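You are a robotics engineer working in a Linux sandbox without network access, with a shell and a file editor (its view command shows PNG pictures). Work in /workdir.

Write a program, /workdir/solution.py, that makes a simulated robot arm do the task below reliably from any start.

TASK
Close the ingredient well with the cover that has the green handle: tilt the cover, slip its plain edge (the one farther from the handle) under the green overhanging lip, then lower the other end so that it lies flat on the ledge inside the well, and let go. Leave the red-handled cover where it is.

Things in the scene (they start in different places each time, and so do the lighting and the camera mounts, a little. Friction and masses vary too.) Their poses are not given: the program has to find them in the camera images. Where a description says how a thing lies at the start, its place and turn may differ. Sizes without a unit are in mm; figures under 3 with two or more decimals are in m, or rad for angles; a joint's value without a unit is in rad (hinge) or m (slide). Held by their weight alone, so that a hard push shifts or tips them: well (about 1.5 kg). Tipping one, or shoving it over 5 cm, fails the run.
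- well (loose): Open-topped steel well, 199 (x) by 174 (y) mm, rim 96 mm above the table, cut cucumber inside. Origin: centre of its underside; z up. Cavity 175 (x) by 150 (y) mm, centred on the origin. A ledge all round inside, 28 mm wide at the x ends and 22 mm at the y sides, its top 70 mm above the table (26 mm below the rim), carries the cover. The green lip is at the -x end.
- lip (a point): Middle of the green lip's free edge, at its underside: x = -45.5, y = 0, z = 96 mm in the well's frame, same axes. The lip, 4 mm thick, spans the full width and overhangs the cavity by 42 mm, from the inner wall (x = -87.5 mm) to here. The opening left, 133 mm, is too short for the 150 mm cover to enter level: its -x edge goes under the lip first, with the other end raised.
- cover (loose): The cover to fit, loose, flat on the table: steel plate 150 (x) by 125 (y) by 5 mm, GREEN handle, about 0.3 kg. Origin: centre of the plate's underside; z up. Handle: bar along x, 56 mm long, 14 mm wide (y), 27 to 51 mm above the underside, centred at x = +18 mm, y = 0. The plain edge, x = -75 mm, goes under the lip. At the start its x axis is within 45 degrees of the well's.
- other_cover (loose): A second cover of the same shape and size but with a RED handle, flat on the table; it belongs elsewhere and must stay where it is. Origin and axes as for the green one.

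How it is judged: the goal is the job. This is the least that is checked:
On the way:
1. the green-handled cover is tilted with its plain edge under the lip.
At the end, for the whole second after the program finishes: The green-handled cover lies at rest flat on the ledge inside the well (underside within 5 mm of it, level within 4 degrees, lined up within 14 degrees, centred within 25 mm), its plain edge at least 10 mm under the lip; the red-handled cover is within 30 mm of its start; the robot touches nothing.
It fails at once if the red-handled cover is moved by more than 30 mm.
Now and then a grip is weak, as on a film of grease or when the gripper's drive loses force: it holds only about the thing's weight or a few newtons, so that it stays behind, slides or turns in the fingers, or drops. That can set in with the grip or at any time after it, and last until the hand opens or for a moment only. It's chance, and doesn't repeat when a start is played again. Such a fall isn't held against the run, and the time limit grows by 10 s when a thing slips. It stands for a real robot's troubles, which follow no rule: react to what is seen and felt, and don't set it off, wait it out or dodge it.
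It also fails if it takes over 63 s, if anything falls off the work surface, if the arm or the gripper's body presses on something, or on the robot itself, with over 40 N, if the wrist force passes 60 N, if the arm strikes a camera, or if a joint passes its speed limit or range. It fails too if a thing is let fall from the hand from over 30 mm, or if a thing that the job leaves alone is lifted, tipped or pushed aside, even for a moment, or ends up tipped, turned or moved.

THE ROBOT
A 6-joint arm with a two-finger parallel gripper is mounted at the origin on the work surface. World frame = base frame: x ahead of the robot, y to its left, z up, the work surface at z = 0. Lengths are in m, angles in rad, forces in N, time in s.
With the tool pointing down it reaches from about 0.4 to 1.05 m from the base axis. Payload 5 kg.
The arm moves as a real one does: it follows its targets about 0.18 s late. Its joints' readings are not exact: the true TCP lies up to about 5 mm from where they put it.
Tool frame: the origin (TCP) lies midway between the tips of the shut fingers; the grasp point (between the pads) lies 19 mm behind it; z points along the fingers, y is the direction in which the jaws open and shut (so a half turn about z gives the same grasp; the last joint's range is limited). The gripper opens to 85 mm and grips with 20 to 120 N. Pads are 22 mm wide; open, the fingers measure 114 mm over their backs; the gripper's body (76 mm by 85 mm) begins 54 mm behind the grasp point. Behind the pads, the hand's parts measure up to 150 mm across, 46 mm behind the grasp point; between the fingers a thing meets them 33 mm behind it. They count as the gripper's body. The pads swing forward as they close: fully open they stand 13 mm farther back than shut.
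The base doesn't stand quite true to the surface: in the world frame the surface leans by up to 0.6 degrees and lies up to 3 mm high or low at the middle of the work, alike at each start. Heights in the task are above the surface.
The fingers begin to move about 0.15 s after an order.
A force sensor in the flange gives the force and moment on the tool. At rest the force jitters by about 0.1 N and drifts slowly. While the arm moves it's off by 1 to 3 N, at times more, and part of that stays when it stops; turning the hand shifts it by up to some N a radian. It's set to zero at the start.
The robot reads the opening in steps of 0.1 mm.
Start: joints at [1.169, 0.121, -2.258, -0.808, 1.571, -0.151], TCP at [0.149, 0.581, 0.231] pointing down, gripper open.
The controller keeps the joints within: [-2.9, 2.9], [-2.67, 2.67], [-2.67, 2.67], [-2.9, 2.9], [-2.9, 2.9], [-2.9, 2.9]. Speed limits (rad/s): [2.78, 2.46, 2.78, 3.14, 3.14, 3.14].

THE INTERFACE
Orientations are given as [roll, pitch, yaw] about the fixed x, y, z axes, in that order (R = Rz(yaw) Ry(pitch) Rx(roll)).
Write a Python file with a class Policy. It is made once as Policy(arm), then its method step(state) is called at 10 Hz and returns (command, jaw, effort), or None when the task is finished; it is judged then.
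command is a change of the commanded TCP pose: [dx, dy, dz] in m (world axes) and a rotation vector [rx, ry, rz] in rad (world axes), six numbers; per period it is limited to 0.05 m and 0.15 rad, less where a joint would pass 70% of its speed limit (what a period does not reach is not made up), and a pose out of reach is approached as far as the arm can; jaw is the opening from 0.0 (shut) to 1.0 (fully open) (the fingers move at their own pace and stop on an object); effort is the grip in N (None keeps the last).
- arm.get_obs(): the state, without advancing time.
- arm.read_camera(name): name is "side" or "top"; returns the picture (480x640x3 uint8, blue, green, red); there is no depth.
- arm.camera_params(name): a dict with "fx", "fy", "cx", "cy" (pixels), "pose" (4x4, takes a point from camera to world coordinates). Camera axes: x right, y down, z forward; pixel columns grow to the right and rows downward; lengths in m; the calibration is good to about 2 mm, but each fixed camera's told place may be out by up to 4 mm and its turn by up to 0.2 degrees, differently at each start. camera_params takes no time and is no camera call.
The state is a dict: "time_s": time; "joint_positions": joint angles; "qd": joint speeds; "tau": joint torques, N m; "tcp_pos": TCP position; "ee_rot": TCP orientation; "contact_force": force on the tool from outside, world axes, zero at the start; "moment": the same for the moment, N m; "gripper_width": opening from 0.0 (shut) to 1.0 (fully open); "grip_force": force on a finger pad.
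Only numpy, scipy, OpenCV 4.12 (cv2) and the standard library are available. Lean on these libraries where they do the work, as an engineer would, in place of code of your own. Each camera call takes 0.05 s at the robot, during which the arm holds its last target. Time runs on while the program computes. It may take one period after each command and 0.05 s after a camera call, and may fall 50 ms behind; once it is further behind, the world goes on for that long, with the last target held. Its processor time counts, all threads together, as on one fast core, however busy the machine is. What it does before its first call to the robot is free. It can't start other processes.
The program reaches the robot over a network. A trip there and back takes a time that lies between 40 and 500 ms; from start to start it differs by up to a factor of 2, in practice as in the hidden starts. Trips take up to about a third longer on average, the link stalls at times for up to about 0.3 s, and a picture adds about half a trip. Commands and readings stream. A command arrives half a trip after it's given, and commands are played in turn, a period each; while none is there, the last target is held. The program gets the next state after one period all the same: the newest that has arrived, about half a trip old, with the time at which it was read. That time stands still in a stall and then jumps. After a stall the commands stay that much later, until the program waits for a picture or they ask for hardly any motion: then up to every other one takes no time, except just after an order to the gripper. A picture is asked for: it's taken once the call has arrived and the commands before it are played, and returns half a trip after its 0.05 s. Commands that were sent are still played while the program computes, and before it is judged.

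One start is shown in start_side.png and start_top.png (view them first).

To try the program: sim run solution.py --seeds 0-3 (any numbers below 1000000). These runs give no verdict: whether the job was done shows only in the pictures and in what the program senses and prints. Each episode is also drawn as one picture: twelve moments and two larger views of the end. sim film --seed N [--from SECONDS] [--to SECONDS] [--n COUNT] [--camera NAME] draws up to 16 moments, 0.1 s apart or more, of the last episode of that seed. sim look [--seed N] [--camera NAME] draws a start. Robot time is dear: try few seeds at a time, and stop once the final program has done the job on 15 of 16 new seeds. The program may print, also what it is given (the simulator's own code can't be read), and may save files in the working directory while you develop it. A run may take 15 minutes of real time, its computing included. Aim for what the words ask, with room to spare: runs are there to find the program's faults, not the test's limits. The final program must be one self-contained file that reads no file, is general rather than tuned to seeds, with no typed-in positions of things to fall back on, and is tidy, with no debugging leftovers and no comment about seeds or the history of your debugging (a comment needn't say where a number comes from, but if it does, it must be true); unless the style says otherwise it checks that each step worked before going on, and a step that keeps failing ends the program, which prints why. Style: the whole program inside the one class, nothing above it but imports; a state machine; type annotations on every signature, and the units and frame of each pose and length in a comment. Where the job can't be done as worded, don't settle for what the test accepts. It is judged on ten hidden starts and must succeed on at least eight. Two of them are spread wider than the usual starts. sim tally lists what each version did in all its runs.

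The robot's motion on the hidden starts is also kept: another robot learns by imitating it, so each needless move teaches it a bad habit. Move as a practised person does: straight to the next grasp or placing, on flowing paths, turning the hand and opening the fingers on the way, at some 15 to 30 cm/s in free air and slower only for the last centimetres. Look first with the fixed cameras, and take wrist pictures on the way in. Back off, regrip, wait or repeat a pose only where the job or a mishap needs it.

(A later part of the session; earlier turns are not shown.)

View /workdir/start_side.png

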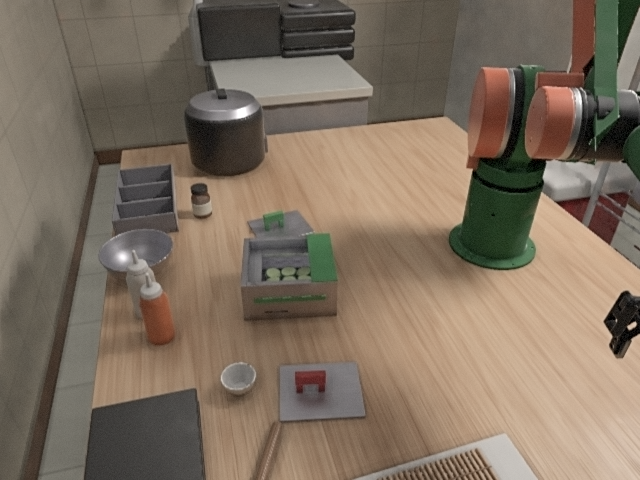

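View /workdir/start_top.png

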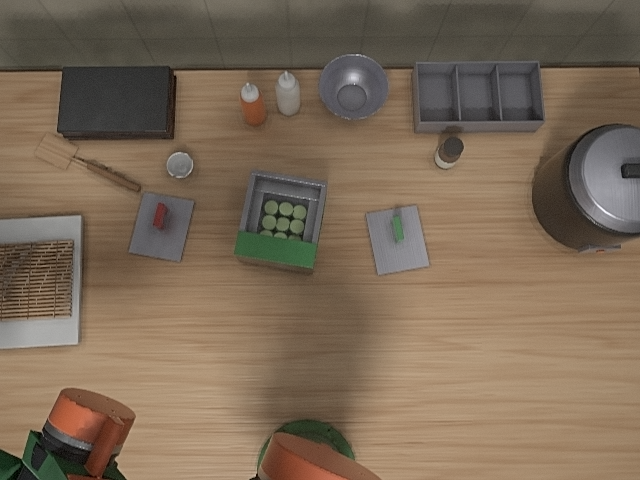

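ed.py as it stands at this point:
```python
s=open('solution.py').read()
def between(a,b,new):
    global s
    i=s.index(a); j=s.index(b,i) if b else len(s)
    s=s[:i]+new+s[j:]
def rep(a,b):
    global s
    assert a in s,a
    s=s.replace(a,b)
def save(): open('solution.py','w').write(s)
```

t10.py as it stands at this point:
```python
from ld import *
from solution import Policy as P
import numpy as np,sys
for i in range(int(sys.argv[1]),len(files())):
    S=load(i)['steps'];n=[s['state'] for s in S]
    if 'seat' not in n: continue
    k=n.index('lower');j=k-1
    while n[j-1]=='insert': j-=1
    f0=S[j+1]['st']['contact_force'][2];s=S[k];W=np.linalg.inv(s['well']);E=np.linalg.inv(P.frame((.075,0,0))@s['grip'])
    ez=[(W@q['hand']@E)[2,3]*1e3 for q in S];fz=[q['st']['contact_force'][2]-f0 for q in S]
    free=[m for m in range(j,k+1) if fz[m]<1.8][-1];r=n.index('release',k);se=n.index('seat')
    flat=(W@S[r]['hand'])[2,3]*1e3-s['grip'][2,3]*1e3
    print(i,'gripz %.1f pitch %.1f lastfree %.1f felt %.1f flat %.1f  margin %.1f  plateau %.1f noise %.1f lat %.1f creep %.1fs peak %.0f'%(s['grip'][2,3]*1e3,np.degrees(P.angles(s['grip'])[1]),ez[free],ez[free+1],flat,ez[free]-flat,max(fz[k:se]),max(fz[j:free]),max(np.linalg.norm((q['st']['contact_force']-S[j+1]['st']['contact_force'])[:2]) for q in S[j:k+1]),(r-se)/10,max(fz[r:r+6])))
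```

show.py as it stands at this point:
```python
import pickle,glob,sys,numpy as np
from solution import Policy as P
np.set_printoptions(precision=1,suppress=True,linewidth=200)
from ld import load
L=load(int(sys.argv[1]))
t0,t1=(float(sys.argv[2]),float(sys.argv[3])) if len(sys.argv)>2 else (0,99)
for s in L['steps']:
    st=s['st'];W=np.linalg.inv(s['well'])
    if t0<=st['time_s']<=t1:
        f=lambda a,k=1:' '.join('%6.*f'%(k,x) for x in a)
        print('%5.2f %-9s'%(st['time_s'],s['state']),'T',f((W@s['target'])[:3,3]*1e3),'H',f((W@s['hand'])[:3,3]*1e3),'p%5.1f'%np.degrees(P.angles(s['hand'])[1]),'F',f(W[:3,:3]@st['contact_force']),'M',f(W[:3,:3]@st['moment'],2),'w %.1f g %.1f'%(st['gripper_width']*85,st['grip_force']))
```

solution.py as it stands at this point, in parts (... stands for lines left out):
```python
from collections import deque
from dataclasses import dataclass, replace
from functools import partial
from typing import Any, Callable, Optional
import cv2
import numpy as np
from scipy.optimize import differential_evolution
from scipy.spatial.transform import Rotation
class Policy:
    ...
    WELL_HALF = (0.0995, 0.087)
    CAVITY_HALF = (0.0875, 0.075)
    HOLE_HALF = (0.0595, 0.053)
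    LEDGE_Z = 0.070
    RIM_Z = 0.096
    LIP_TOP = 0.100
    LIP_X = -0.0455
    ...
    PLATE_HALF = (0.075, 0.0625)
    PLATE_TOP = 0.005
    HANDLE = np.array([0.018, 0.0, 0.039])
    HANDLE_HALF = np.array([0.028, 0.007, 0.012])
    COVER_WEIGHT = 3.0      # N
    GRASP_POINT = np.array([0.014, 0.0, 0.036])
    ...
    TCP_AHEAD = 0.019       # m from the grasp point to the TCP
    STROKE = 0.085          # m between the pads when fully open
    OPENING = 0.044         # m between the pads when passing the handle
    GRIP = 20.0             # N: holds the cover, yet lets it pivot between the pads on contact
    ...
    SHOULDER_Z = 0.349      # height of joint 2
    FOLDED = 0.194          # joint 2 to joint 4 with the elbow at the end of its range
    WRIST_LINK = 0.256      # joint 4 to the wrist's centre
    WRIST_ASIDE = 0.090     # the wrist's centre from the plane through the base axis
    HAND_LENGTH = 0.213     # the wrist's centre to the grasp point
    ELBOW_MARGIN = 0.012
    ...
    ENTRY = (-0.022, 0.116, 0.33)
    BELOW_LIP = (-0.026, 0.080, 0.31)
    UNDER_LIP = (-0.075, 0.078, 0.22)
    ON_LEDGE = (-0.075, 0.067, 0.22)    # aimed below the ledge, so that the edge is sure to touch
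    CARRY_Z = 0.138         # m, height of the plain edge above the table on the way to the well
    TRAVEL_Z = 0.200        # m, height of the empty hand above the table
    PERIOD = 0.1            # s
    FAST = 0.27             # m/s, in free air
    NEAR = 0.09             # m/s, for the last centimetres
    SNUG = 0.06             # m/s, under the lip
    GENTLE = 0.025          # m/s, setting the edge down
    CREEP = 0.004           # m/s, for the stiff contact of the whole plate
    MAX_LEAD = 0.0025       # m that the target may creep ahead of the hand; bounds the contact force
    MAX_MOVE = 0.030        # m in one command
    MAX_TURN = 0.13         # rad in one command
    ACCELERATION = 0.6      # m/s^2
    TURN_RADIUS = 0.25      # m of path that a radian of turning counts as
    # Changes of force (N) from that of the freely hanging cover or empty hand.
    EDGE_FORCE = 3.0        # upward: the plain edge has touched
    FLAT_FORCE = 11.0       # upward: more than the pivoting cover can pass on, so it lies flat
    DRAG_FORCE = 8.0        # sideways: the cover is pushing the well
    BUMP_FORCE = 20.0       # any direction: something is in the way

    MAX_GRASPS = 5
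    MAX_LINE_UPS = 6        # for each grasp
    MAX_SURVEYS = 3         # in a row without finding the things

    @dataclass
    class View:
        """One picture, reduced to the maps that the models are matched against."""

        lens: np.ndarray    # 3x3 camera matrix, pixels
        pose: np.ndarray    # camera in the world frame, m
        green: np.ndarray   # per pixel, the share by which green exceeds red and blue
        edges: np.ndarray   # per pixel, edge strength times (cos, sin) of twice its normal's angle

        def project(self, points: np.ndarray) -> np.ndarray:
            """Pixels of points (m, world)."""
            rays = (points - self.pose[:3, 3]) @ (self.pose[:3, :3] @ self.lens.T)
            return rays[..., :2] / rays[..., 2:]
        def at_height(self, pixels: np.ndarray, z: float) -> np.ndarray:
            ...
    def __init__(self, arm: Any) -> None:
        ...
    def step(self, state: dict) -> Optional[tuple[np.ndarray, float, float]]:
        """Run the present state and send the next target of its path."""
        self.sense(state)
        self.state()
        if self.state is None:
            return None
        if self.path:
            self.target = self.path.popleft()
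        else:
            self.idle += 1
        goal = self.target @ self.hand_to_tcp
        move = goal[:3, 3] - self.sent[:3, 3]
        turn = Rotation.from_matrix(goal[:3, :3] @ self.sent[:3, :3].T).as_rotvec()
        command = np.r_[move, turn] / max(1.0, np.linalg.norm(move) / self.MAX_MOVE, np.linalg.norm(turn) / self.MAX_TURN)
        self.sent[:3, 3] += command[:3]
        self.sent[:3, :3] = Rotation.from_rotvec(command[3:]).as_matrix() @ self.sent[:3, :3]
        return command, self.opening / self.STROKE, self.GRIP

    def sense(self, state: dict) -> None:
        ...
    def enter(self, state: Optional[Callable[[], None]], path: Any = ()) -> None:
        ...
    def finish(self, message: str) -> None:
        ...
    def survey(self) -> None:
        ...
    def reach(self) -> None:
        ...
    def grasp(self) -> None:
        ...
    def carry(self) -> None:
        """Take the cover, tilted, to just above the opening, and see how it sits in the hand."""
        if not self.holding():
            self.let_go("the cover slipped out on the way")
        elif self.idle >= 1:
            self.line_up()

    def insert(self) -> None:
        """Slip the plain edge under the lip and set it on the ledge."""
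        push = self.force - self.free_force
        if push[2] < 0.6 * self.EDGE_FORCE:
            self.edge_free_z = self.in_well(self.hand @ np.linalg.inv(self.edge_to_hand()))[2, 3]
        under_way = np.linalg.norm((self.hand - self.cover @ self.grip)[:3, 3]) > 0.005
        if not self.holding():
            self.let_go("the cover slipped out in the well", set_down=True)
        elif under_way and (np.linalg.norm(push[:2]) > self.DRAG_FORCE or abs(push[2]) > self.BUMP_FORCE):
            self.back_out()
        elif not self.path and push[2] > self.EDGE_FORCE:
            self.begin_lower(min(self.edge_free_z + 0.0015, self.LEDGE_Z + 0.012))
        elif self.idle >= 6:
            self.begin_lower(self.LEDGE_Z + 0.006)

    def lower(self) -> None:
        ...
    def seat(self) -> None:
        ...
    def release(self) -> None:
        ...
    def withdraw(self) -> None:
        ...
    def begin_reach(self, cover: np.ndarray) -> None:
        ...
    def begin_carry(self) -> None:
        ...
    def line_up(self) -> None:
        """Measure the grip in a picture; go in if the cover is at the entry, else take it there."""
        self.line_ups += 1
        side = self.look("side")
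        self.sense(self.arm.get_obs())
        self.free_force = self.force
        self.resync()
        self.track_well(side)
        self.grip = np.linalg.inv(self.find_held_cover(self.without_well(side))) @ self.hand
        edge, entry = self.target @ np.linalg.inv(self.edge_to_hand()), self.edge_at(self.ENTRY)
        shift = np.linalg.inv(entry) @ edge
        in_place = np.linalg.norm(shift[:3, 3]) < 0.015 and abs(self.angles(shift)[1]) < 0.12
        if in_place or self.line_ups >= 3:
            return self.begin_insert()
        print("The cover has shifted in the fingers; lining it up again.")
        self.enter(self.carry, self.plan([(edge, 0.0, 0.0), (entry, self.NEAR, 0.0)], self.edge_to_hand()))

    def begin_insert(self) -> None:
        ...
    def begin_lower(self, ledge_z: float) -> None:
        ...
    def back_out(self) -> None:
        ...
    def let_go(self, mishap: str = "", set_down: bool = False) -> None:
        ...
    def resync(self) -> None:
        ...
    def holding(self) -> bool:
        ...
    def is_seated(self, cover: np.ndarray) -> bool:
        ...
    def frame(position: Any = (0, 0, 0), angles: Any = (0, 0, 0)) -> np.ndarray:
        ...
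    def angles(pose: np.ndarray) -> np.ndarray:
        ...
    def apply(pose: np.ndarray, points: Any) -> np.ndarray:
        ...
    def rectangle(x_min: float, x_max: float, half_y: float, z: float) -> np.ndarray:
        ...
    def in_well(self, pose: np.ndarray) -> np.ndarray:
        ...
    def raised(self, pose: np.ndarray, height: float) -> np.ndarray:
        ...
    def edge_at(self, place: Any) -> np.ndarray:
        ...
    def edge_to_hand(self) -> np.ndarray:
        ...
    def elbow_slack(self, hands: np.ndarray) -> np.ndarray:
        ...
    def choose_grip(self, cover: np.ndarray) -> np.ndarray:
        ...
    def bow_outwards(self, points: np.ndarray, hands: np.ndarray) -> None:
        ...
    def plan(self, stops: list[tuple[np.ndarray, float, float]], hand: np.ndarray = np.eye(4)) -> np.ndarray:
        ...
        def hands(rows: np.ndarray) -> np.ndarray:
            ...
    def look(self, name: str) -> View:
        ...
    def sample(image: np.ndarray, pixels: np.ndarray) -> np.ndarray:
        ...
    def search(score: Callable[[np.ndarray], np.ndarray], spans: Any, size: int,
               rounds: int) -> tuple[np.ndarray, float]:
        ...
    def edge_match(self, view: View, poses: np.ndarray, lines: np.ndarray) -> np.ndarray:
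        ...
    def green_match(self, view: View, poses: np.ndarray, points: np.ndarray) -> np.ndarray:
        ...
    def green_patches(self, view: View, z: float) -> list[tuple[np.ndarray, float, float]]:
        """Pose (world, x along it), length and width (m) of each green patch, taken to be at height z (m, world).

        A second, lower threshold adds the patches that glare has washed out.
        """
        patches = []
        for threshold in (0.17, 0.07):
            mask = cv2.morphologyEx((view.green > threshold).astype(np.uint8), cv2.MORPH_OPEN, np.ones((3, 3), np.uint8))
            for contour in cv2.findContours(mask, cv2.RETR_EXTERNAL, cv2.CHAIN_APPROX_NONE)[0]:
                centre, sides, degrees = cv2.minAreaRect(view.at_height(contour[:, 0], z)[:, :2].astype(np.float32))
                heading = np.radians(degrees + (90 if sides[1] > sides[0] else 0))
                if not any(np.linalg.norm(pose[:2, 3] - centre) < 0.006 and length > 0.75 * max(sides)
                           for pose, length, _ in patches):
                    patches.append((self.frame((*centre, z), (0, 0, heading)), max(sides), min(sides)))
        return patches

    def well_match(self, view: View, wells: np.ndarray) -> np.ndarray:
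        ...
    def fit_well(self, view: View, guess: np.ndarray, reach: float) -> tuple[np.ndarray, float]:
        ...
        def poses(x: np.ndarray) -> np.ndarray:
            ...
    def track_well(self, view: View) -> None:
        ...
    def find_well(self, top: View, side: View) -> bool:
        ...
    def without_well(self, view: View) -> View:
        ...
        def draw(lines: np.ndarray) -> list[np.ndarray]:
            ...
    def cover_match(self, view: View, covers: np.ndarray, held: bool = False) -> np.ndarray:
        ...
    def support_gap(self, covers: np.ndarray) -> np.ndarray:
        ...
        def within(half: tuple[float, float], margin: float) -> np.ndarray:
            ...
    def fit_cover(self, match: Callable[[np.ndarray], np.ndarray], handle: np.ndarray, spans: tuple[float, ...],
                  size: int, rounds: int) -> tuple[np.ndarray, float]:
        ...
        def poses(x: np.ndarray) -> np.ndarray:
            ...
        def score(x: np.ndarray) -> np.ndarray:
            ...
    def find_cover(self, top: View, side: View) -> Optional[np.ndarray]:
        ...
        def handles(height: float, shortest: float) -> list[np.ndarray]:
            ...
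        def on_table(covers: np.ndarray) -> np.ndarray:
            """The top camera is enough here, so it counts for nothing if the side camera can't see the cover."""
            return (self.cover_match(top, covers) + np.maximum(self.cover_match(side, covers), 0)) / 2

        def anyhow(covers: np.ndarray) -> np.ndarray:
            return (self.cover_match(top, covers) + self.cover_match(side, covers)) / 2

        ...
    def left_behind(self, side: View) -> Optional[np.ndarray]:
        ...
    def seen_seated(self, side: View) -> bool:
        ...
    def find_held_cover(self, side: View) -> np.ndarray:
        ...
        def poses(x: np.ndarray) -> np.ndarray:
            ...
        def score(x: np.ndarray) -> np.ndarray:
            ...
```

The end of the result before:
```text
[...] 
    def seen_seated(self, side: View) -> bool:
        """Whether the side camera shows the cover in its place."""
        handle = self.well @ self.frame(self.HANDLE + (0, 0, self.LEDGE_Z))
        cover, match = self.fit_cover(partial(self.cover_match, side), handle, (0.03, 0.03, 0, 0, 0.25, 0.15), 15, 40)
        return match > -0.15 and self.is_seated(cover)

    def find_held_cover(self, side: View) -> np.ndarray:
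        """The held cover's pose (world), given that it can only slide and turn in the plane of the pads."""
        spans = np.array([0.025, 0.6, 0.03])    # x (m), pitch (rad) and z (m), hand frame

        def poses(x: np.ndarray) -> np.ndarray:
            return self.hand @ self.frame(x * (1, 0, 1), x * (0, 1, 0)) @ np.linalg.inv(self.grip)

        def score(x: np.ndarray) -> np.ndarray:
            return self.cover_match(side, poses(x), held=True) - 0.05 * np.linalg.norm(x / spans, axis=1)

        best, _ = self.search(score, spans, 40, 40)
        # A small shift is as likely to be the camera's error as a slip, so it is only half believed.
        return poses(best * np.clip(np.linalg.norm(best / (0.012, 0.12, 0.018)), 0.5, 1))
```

```bash
cd /workdir; python3 - <<'E'
from ed import *
rep('''        command = np.r_[move, turn] / max(1.0, np.linalg.norm(move) / self.MAX_MOVE, np.linalg.norm(turn) / self.MAX_TURN)
''','''        excess = max(1.0, np.linalg.norm(move) / self.MAX_MOVE, np.linalg.norm(turn) / self.MAX_TURN)
        command = np.r_[move, turn] / excess
''')
rep("mask = cv2.morphologyEx((view.green > threshold).astype(np.uint8), cv2","mask = cv2.morphologyEx(np.uint8(view.green > threshold), cv2")
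rep("per pixel, the share by which green exceeds red and blue","per pixel, about 0 for steel and 0.3 for the lip and the handle")
rep('''        if not self.holding():
            self.let_go("the cover slipped out in the well", set_down=True)
        elif under_way''','''        if not self.holding():
            self.target = self.hand
            self.let_go("the cover slipped out in the well", set_down=True)
        elif under_way''')
rep("self.line_ups >= 3","self.line_ups >= self.MAX_CORRECTIONS")
rep("    MAX_LINE_UPS = 6        # for each grasp\n","    MAX_CORRECTIONS = 3     # line-ups after which a cover that keeps shifting is taken in as it hangs\n    MAX_LINE_UPS = 6        # line-ups and back-outs for each grasp\n")
rep('"""The top camera is enough here, so it counts for nothing if the side camera can\'t see the cover."""','"""The top camera is enough here, so a cover hidden from the side camera isn\'t marked down."""')
rep("            return (self.cover_match(top, covers) + self.cover_match(side, covers)) / 2",'            """A pose that is free in all six ways needs both cameras."""\n            return (self.cover_match(top, covers) + self.cover_match(side, covers)) / 2')
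save()
E
sed -n 286,400p solution.py
(cat solution.py devtail.py; cat <<'E'
_bc=_P.begin_carry
def bc(s):
    if s.grasps==1 and s.line_ups==0: s.grip=s.grip@s.frame((0.006,0,-0.008),(0,0.22,0))
    _bc(s)
_P.begin_carry=bc
E
) > dev.py; sim run dev.py --seeds 40 | grep -v drawn
(cat solution.py devtail.py; cat <<'E'
_bi=_P.begin_insert
def bi(s):
    if s.grasps==1 and s.line_ups==1: s.well=s.well@s.frame((-0.028,0,0))
    _bi(s)
_P.begin_insert=bi
E
) > dev.py; sim run dev.py --seeds 41 | grep -v drawn; python3 t10.py -2 | tail -2 | head -0; python3 show.py -1 | awk 'NR%2' | tail -60 | cut -c1-110
```

```text

    def begin_carry(self) -> None:
        """Set off for the entry, first drawing the plain edge out if it is under the lip."""
        edge = self.target @ np.linalg.inv(self.edge_to_hand())
        stops = [(edge, 0.0, 0.0)]
        x, y, z = self.in_well(edge)[:3, 3]
        roll, _, yaw = self.angles(self.in_well(edge))
        inside = abs(x) < self.CAVITY_HALF[0] and abs(y) < self.CAVITY_HALF[1] and z < self.RIM_Z - 0.004
        if inside and self.line_ups == 0 and abs(y) < 0.012 and max(abs(roll), abs(yaw)) < 0.08:
            return self.begin_insert()
        if inside:
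            out = (max(x, self.ENTRY[0]), y, max(z, self.BELOW_LIP[1]))
            edge = self.well @ self.frame(out, (roll, -self.ENTRY[2], yaw))
            stops.append((edge, self.SNUG, 0.008))
        entry = self.edge_at(self.ENTRY)
        stops += [(self.raised(edge, self.CARRY_Z), self.FAST, 0.06),
                  (self.raised(entry, self.CARRY_Z), self.FAST, 0.06), (entry, self.FAST, 0.0)]
        self.enter(self.carry, self.plan(stops, self.edge_to_hand()))

    def line_up(self) -> None:
        """Measure the grip in a picture; go in if the cover is at the entry, else take it there."""
        self.line_ups += 1
        side = self.look("side")
        self.sense(self.arm.get_obs())
        self.free_force = self.force
        self.resync()
        self.track_well(side)
        self.grip = np.linalg.inv(self.find_held_cover(self.without_well(side))) @ self.hand
        edge, entry = self.target @ np.linalg.inv(self.edge_to_hand()), self.edge_at(self.ENTRY)
        shift = np.linalg.inv(entry) @ edge
        in_place = np.linalg.norm(shift[:3, 3]) < 0.015 and abs(self.angles(shift)[1]) < 0.12
        if in_place or self.line_ups >= self.MAX_CORRECTIONS:
            return self.begin_insert()
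        print("The cover has shifted in the fingers; lining it up again.")
        self.enter(self.carry, self.plan([(edge, 0.0, 0.0), (entry, self.NEAR, 0.0)], self.edge_to_hand()))

    def begin_insert(self) -> None:
        """Set off down and under the lip, from the entry or from part of the way in."""
        edge = self.target @ np.linalg.inv(self.edge_to_hand())
        x, _, z = self.in_well(edge)[:3, 3]
        done = np.clip((x - self.BELOW_LIP[0]) / (self.UNDER_LIP[0] - self.BELOW_LIP[0]), 0, 1) * (z < self.RIM_Z)
        joining = (1 - done) * np.array(self.BELOW_LIP) + done * np.array(self.UNDER_LIP)
        stops = [(edge, 0.0, 0.0), (self.edge_at(joining), self.NEAR, 0.015),
                 (self.edge_at(self.UNDER_LIP), self.SNUG, 0.006), (self.edge_at(self.ON_LEDGE), self.GENTLE, 0.0)]
        self.edge_free_z = self.RIM_Z
        self.enter(self.insert, self.plan(stops, self.edge_to_hand()))

    def begin_lower(self, ledge_z: float) -> None:
        """Plan the swing down to lying flat at ledge_z (m, well frame), which errs on the high side."""
        x, aimed_z, tilt = self.ON_LEDGE
        # The cover has pivoted in the pads since its edge touched; turning the hand that much less keeps it down.
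        pivoted = np.clip((ledge_z - aimed_z + 0.001) / self.edge_to_hand()[0, 3], 0, tilt)
        flat = self.edge_at((x, ledge_z, 0.0)) @ self.edge_to_hand() @ self.frame(angles=(0, -pivoted, 0))
        self.enter(self.lower, self.plan([(self.target, 0.0, 0.0), (flat, 1.5 * self.GENTLE, 0.0)]))

    def back_out(self) -> None:
        """Stop pushing and return to the entry with the cover in hand."""
        self.target, self.line_ups = self.hand, self.line_ups + 1
        if self.line_ups > self.MAX_LINE_UPS:
            return self.finish("Stopped: the cover keeps catching on the well.")
        print("The cover caught on the well; backing out.")
        self.begin_carry()

    def let_go(self, mishap: str = "", set_down: bool = False) -> None:
        """Open the fingers, after setting the cover down or after a mishap."""
        if mishap:
            print(f"Letting go: {mishap}.")
        self.opening, self.set_down = self.OPENING, set_down
        self.enter(self.release)

    def resync(self) -> None:
        """With the arm at rest, make up for any motion that the controller left out."""
        if np.linalg.norm((self.hand - self.target)[:3, 3]) > 0.005:
            self.sent = self.hand @ self.hand_to_tcp

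    def holding(self) -> bool:
        """Whether anything keeps the closed pads apart."""
        return self.width > 0.005

    def is_seated(self, cover: np.ndarray) -> bool:
        """Whether a cover at this pose (world) lies flat on the ledge, within the cavity."""
        placed = self.in_well(cover)
        return bool(np.all(np.abs(placed[:3, 3] - (0, 0, self.LEDGE_Z)) < (0.015, 0.017, 0.006))
                    and np.all(np.abs(self.angles(placed)) < (0.12, 0.12, 0.2)))

    # ---------------------------------------------------------------- geometry and paths

    @staticmethod
    def frame(position: Any = (0, 0, 0), angles: Any = (0, 0, 0)) -> np.ndarray:
        """Poses from positions (m) and roll, pitch, yaw (rad), singly or in stacks."""
        position, angles = np.broadcast_arrays(np.asarray(position, float), np.asarray(angles, float))
        pose = np.zeros(position.shape[:-1] + (4, 4))
        pose[..., :3, :3] = Rotation.from_euler("xyz", angles.copy()).as_matrix()
        pose[..., :3, 3] = position
        pose[..., 3, 3] = 1.0
        return pose

    @staticmethod
    def angles(pose: np.ndarray) -> np.ndarray:
        """Roll, pitch and yaw (rad) of a pose."""
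        return Rotation.from_matrix(pose[..., :3, :3]).as_euler("xyz")

    @staticmethod
    def apply(pose: np.ndarray, points: Any) -> np.ndarray:
        """Points (m) given in a pose's own frame, in the frame that the pose is given in."""
        return np.asarray(points) @ np.swapaxes(pose[..., :3, :3], -1, -2) + pose[..., None, :3, 3]

    @staticmethod
    def rectangle(x_min: float, x_max: float, half_y: float, z: float) -> np.ndarray:
        """The sides (-y, +x, +y, -x) of a level rectangle, as pairs of corners (m, a thing's own frame)."""
        corners = np.array([[x_min, -half_y, z], [x_max, -half_y, z], [x_max, half_y, z], [x_min, half_y, z]])
        return np.stack([corners, np.roll(corners, -1, axis=0)], axis=1)

    def in_well(self, pose: np.ndarray) -> np.ndarray:
        """A pose (world) in the well frame."""
seed 40: ran (15.22 s, 0.35 s of it while the program computed)
  peaks (forces smoothed over 0.04 s; joint_speed as a share of its limit): {'wrist_N': 26.36, 'joint_speed': 0.43}
  printed:
    0.0 reach | 3.8 grasp | 4.4 carry | The cover has shifted in the fingers; lining it up again.
    7.8 insert | 10.1 lower | 11.2 seat | 12.3 release | 12.7 withdraw | Done: the cover lies on the ledge, under the lip.
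    13.6 None | /workdir/data/s1799218595157694748.pkl
1 run
seed 41: ran (14.68 s, 0.27 s of it while the program computed)
  peaks (forces smoothed over 0.04 s; joint_speed as a share of its limit): {'wrist_N': 19.71, 'joint_speed': 0.4}
  printed:
    0.0 reach | 3.7 grasp | 4.5 carry | 6.9 insert | 9.5 lower | 10.4 seat | 11.6 release | 12.1 withdraw | Done: the cover lies on the ledge, under the lip.
    13.0 None | /workdir/data/s1799218613096487035.pkl
1 run
 0.00 reach     T -378.5  543.6  249.5 H -379.7  545.3  249.8 p  0.0 F    0.0    0.0    0.0 M  -0.00   0.01  -
 0.82 reach     T -371.5  533.5  247.9 H -379.7  545.4  250.0 p -0.0 F   -0.2   -0.3    0.2 M  -0.01   0.02   
 1.02 reach     T -353.9  508.2  243.9 H -378.1  544.7  250.8 p -0.1 F    0.0    0.5   -0.1 M   0.01   0.01   
 1.22 reach     T -330.7  474.9  238.7 H -371.8  535.0  248.6 p -0.1 F   -1.2    1.2    0.2 M   0.02   0.05  -
 1.43 reach     T -307.3  441.4  233.4 H -355.0  510.3  244.4 p -0.0 F   -1.6    0.3    0.7 M  -0.01   0.03   
 1.62 reach     T -284.0  407.8  228.1 H -334.2  480.3  240.1 p -0.0 F   -1.4    0.4   -0.7 M  -0.01   0.00   
 1.80 reach     T -260.6  374.2  222.9 H -313.9  451.5  235.8 p -0.1 F   -1.2    2.5    1.4 M   0.02   0.01  -
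 2.02 reach     T -237.2  340.7  217.6 H -288.9  415.2  230.0 p -0.1 F    0.2    0.1    0.6 M  -0.01  -0.01   
 2.23 reach     T -213.8  307.1  212.3 H -264.7  380.3  224.6 p -0.1 F    0.6    0.3   -0.1 M   0.01  -0.00  -
 2.41 reach     T -190.9  274.1  202.5 H -243.2  349.6  220.4 p -0.1 F   -0.4   -0.1    0.3 M   0.01  -0.00  -
 2.61 reach     T -171.4  246.2  174.4 H -219.8  316.1  215.6 p -0.2 F   -0.7    1.1    0.7 M   0.00  -0.01  -
 2.75 reach     T -161.1  231.4  128.0 H -203.1  292.6  211.2 p -0.3 F    0.4   -1.5   -0.1 M   0.01  -0.03  -
 3.02 reach     T -159.2  228.7   84.8 H -175.6  254.4  188.4 p -0.5 F    2.8   -0.9    1.0 M  -0.03  -0.09  -
 3.23 reach     T -159.2  228.7   61.8 H -170.8  244.9  171.8 p -0.0 F    0.1    0.6   -0.0 M   0.03   0.03   
 3.42 reach     T -159.2  228.7   44.5 H -158.9  235.9  145.3 p -1.1 F    1.2    0.6    1.7 M  -0.02  -0.04  -
 3.62 reach     T -159.2  228.7   37.7 H -161.6  228.9   91.5 p  0.3 F   -0.9    0.2    0.2 M   0.00   0.00   
 3.83 grasp     T -159.2  228.7   38.9 H -161.7  228.4   64.1 p  0.3 F    0.1    0.4    0.2 M   0.01  -0.02  -
 4.03 grasp     T -159.2  228.7   38.9 H -160.1  228.9   49.3 p -0.0 F   -0.2   -0.8    0.5 M  -0.02  -0.02  -
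 4.22 grasp     T -159.2  228.7   38.9 H -160.5  228.6   38.6 p  0.2 F   -0.0    0.3    0.0 M   0.01  -0.03   
 4.41 grasp     T -159.2  228.7   38.9 H -159.2  228.8   39.5 p -0.1 F    0.5    0.6   -0.3 M   0.01  -0.03  -
 4.62 carry     T -159.2  228.7   46.0 H -158.3  229.0   41.0 p -0.2 F    0.2    0.3   -2.9 M  -0.00  -0.02  -
 4.82 carry     T -159.2  228.7   74.8 H -158.8  228.8   40.1 p -0.1 F   -1.1   -0.5    9.0 M   0.00   0.25  -
 5.03 carry     T -158.5  228.0  124.0 H -158.9  228.8   40.2 p  0.0 F    1.1   -0.0   -2.1 M   0.04  -0.14  -
 5.22 carry     T -142.1  210.5  168.6 H -160.5  228.4   52.1 p  0.4 F    0.5    1.1   -3.4 M   0.01  -0.06  -
 5.42 carry     T -109.8  176.0  180.7 H -160.1  228.3   86.4 p  0.4 F   -0.4   -0.0   -3.5 M  -0.00  -0.04   
 5.61 carry     T  -76.8  140.4  185.1 H -153.5  224.7  137.7 p -0.6 F   -0.4    2.1   -0.9 M   0.05  -0.01  -
 5.83 carry     T  -44.0  104.8  189.3 H -128.1  200.0  181.3 p -3.6 F    1.6   -0.3   -0.7 M   0.04   0.02  -
 6.03 carry     T  -11.5   69.1  193.4 H  -98.1  165.0  185.8 p -5.7 F    1.6    0.1   -2.6 M   0.00   0.08  -
 6.22 carry     T   20.6   33.5  196.9 H  -66.5  128.9  187.3 p -8.3 F   -0.6    1.2   -1.7 M   0.03   0.15   
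 6.41 carry     T   44.3    7.0  192.0 H  -36.4   96.2  191.7 p-11.0 F   -0.5    1.0   -2.1 M   0.02   0.17  -
 6.62 carry     T   50.5    0.1  180.2 H   -2.6   59.0  195.8 p-14.1 F    2.0    0.4   -4.2 M   0.01   0.24  -
 6.82 carry     T   50.5   -0.0  178.9 H   27.6   25.3  197.7 p-16.9 F   -0.0   -1.2   -1.8 M  -0.04   0.26  -
 7.49 insert    T   74.2    0.0  173.8 H   78.6    0.7  180.6 p-19.0 F    0.7   -0.4   -2.5 M  -0.04   0.34  -
 7.68 insert    T   62.9   -0.0  160.6 H   78.8    0.1  180.7 p-19.1 F    1.0   -0.4   -2.3 M  -0.02   0.33  -
 7.88 insert    T   51.3   -0.0  147.9 H   76.6   -0.2  177.4 p-19.2 F    2.0   -0.1   -2.4 M  -0.01   0.25  -
 8.09 insert    T   39.8   -0.0  140.5 H   63.2    0.1  160.8 p-18.7 F    0.7   -0.3   -2.3 M  -0.00   0.35  -
 8.28 insert    T   29.9   -0.0  138.0 H   53.5    0.0  149.3 p-18.4 F    1.7   -0.9   -1.9 M  -0.00   0.33  -
 8.49 insert    T   20.3   -0.0  136.1 H   41.7    0.3  141.0 p-17.7 F    0.7    0.6   -2.7 M   0.01   0.33  -
 8.68 insert    T   10.8   -0.0  134.1 H   32.1    0.2  138.4 p-16.8 F    1.9   -0.1   -2.8 M  -0.02   0.31  -
 8.88 insert    T    3.4   -0.0  130.1 H   23.5    0.0  137.9 p-15.9 F    1.5    0.0   -1.8 M  -0.00   0.27  -
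 9.09 insert    T    2.5   -0.0  124.6 H   13.4    0.0  135.3 p-14.7 F    6.5   -0.1   -1.6 M  -0.00  -0.84  -
 9.29 insert    T    2.5   -0.0  121.5 H    5.6    0.0  132.5 p-13.8 F    4.0   -0.2   -1.8 M  -0.03  -0.47  -
 9.49 lower     T    2.9   -0.0  121.1 H    3.2    0.0  127.1 p-13.6 F    5.8   -0.2    7.8 M  -0.09  -0.58  -
 9.68 lower     T    5.5   -0.0  118.9 H    1.2    0.2  120.7 p-13.2 F    5.0    0.2    5.1 M  -0.12  -0.34  -
 9.89 lower     T    8.2   -0.0  116.7 H    1.6    0.0  119.5 p-13.0 F    3.2    1.2    4.3 M   0.09  -0.07   
10.05 lower     T   10.9   -0.0  114.4 H    3.5   -0.6  119.8 p-12.5 F    0.6   -0.2   -2.3 M  -0.01   0.18  -
10.28 lower     T   12.5   -0.0  113.0 H    5.9   -0.2  118.0 p-11.3 F    0.3    0.6   -2.6 M  -0.01   0.18  -
10.47 seat      T   12.5   -0.0  113.0 H    9.1   -0.0  116.6 p -9.9 F   -0.1    0.3   -2.6 M  -0.00   0.18   
10.68 seat      T   12.5   -0.0  112.2 H   11.9    0.0  114.5 p -8.5 F    0.7   -0.2   -2.7 M  -0.01   0.12   
10.89 seat      T   12.5   -0.0  111.4 H   12.7    0.0  113.7 p -8.0 F    1.2   -0.5   -2.2 M  -0.01   0.10  -
11.08 seat      T   12.5   -0.0  110.6 H   12.5    0.0  113.0 p -7.9 F    0.6   -0.6   -2.2 M  -0.02   0.12   
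11.29 seat      T   12.5   -0.0  109.8 H   12.6   -0.0  111.8 p -7.8 F    0.9   -0.0    3.0 M  -0.02   0.36  -
11.47 seat      T   12.5   -0.0  109.0 H   12.7   -0.1  111.1 p -7.9 F    2.0   -0.4    3.2 M  -0.09   0.23  -
11.69 release   T   12.5   -0.0  110.7 H   12.9   -0.0  110.7 p -7.9 F   -1.9   -0.0   14.2 M  -0.11   0.66  -
11.87 release   T   12.5   -0.0  110.7 H   13.4   -0.1  110.7 p -8.0 F   -3.0    0.5   20.2 M  -0.01   0.68  -
12.09 withdraw  T   12.4   -0.0  111.9 H   12.9    0.0  110.1 p -7.8 F    0.1    0.1    0.2 M  -0.02   0.09   
12.29 withdraw  T   10.1   -0.0  128.5 H   13.2   -0.0  111.2 p -7.9 F    0.5   -0.0    0.3 M  -0.01   0.08   
12.48 withdraw  T    7.2   -0.0  165.2 H   12.4    0.1  111.4 p -7.8 F    0.6    0.3   -0.5 M  -0.00   0.06  -
12.69 withdraw  T    7.1   -0.0  193.2 H    9.5    0.6  121.9 p -7.5 F    0.9   -0.4   -1.0 M  -0.01   0.08  -
12.88 withdraw  T    7.1   -0.0  200.0 H    7.4    0.9  153.0 p -7.6 F    1.9   -0.2   -2.0 M  -0.02   0.06  -
Traceback (most recent call last):
  File "/workdir/t10.py", line 7, in <module>
    k=n.index('lower');j=k-1
ValueError: 'lower' is not in list
```

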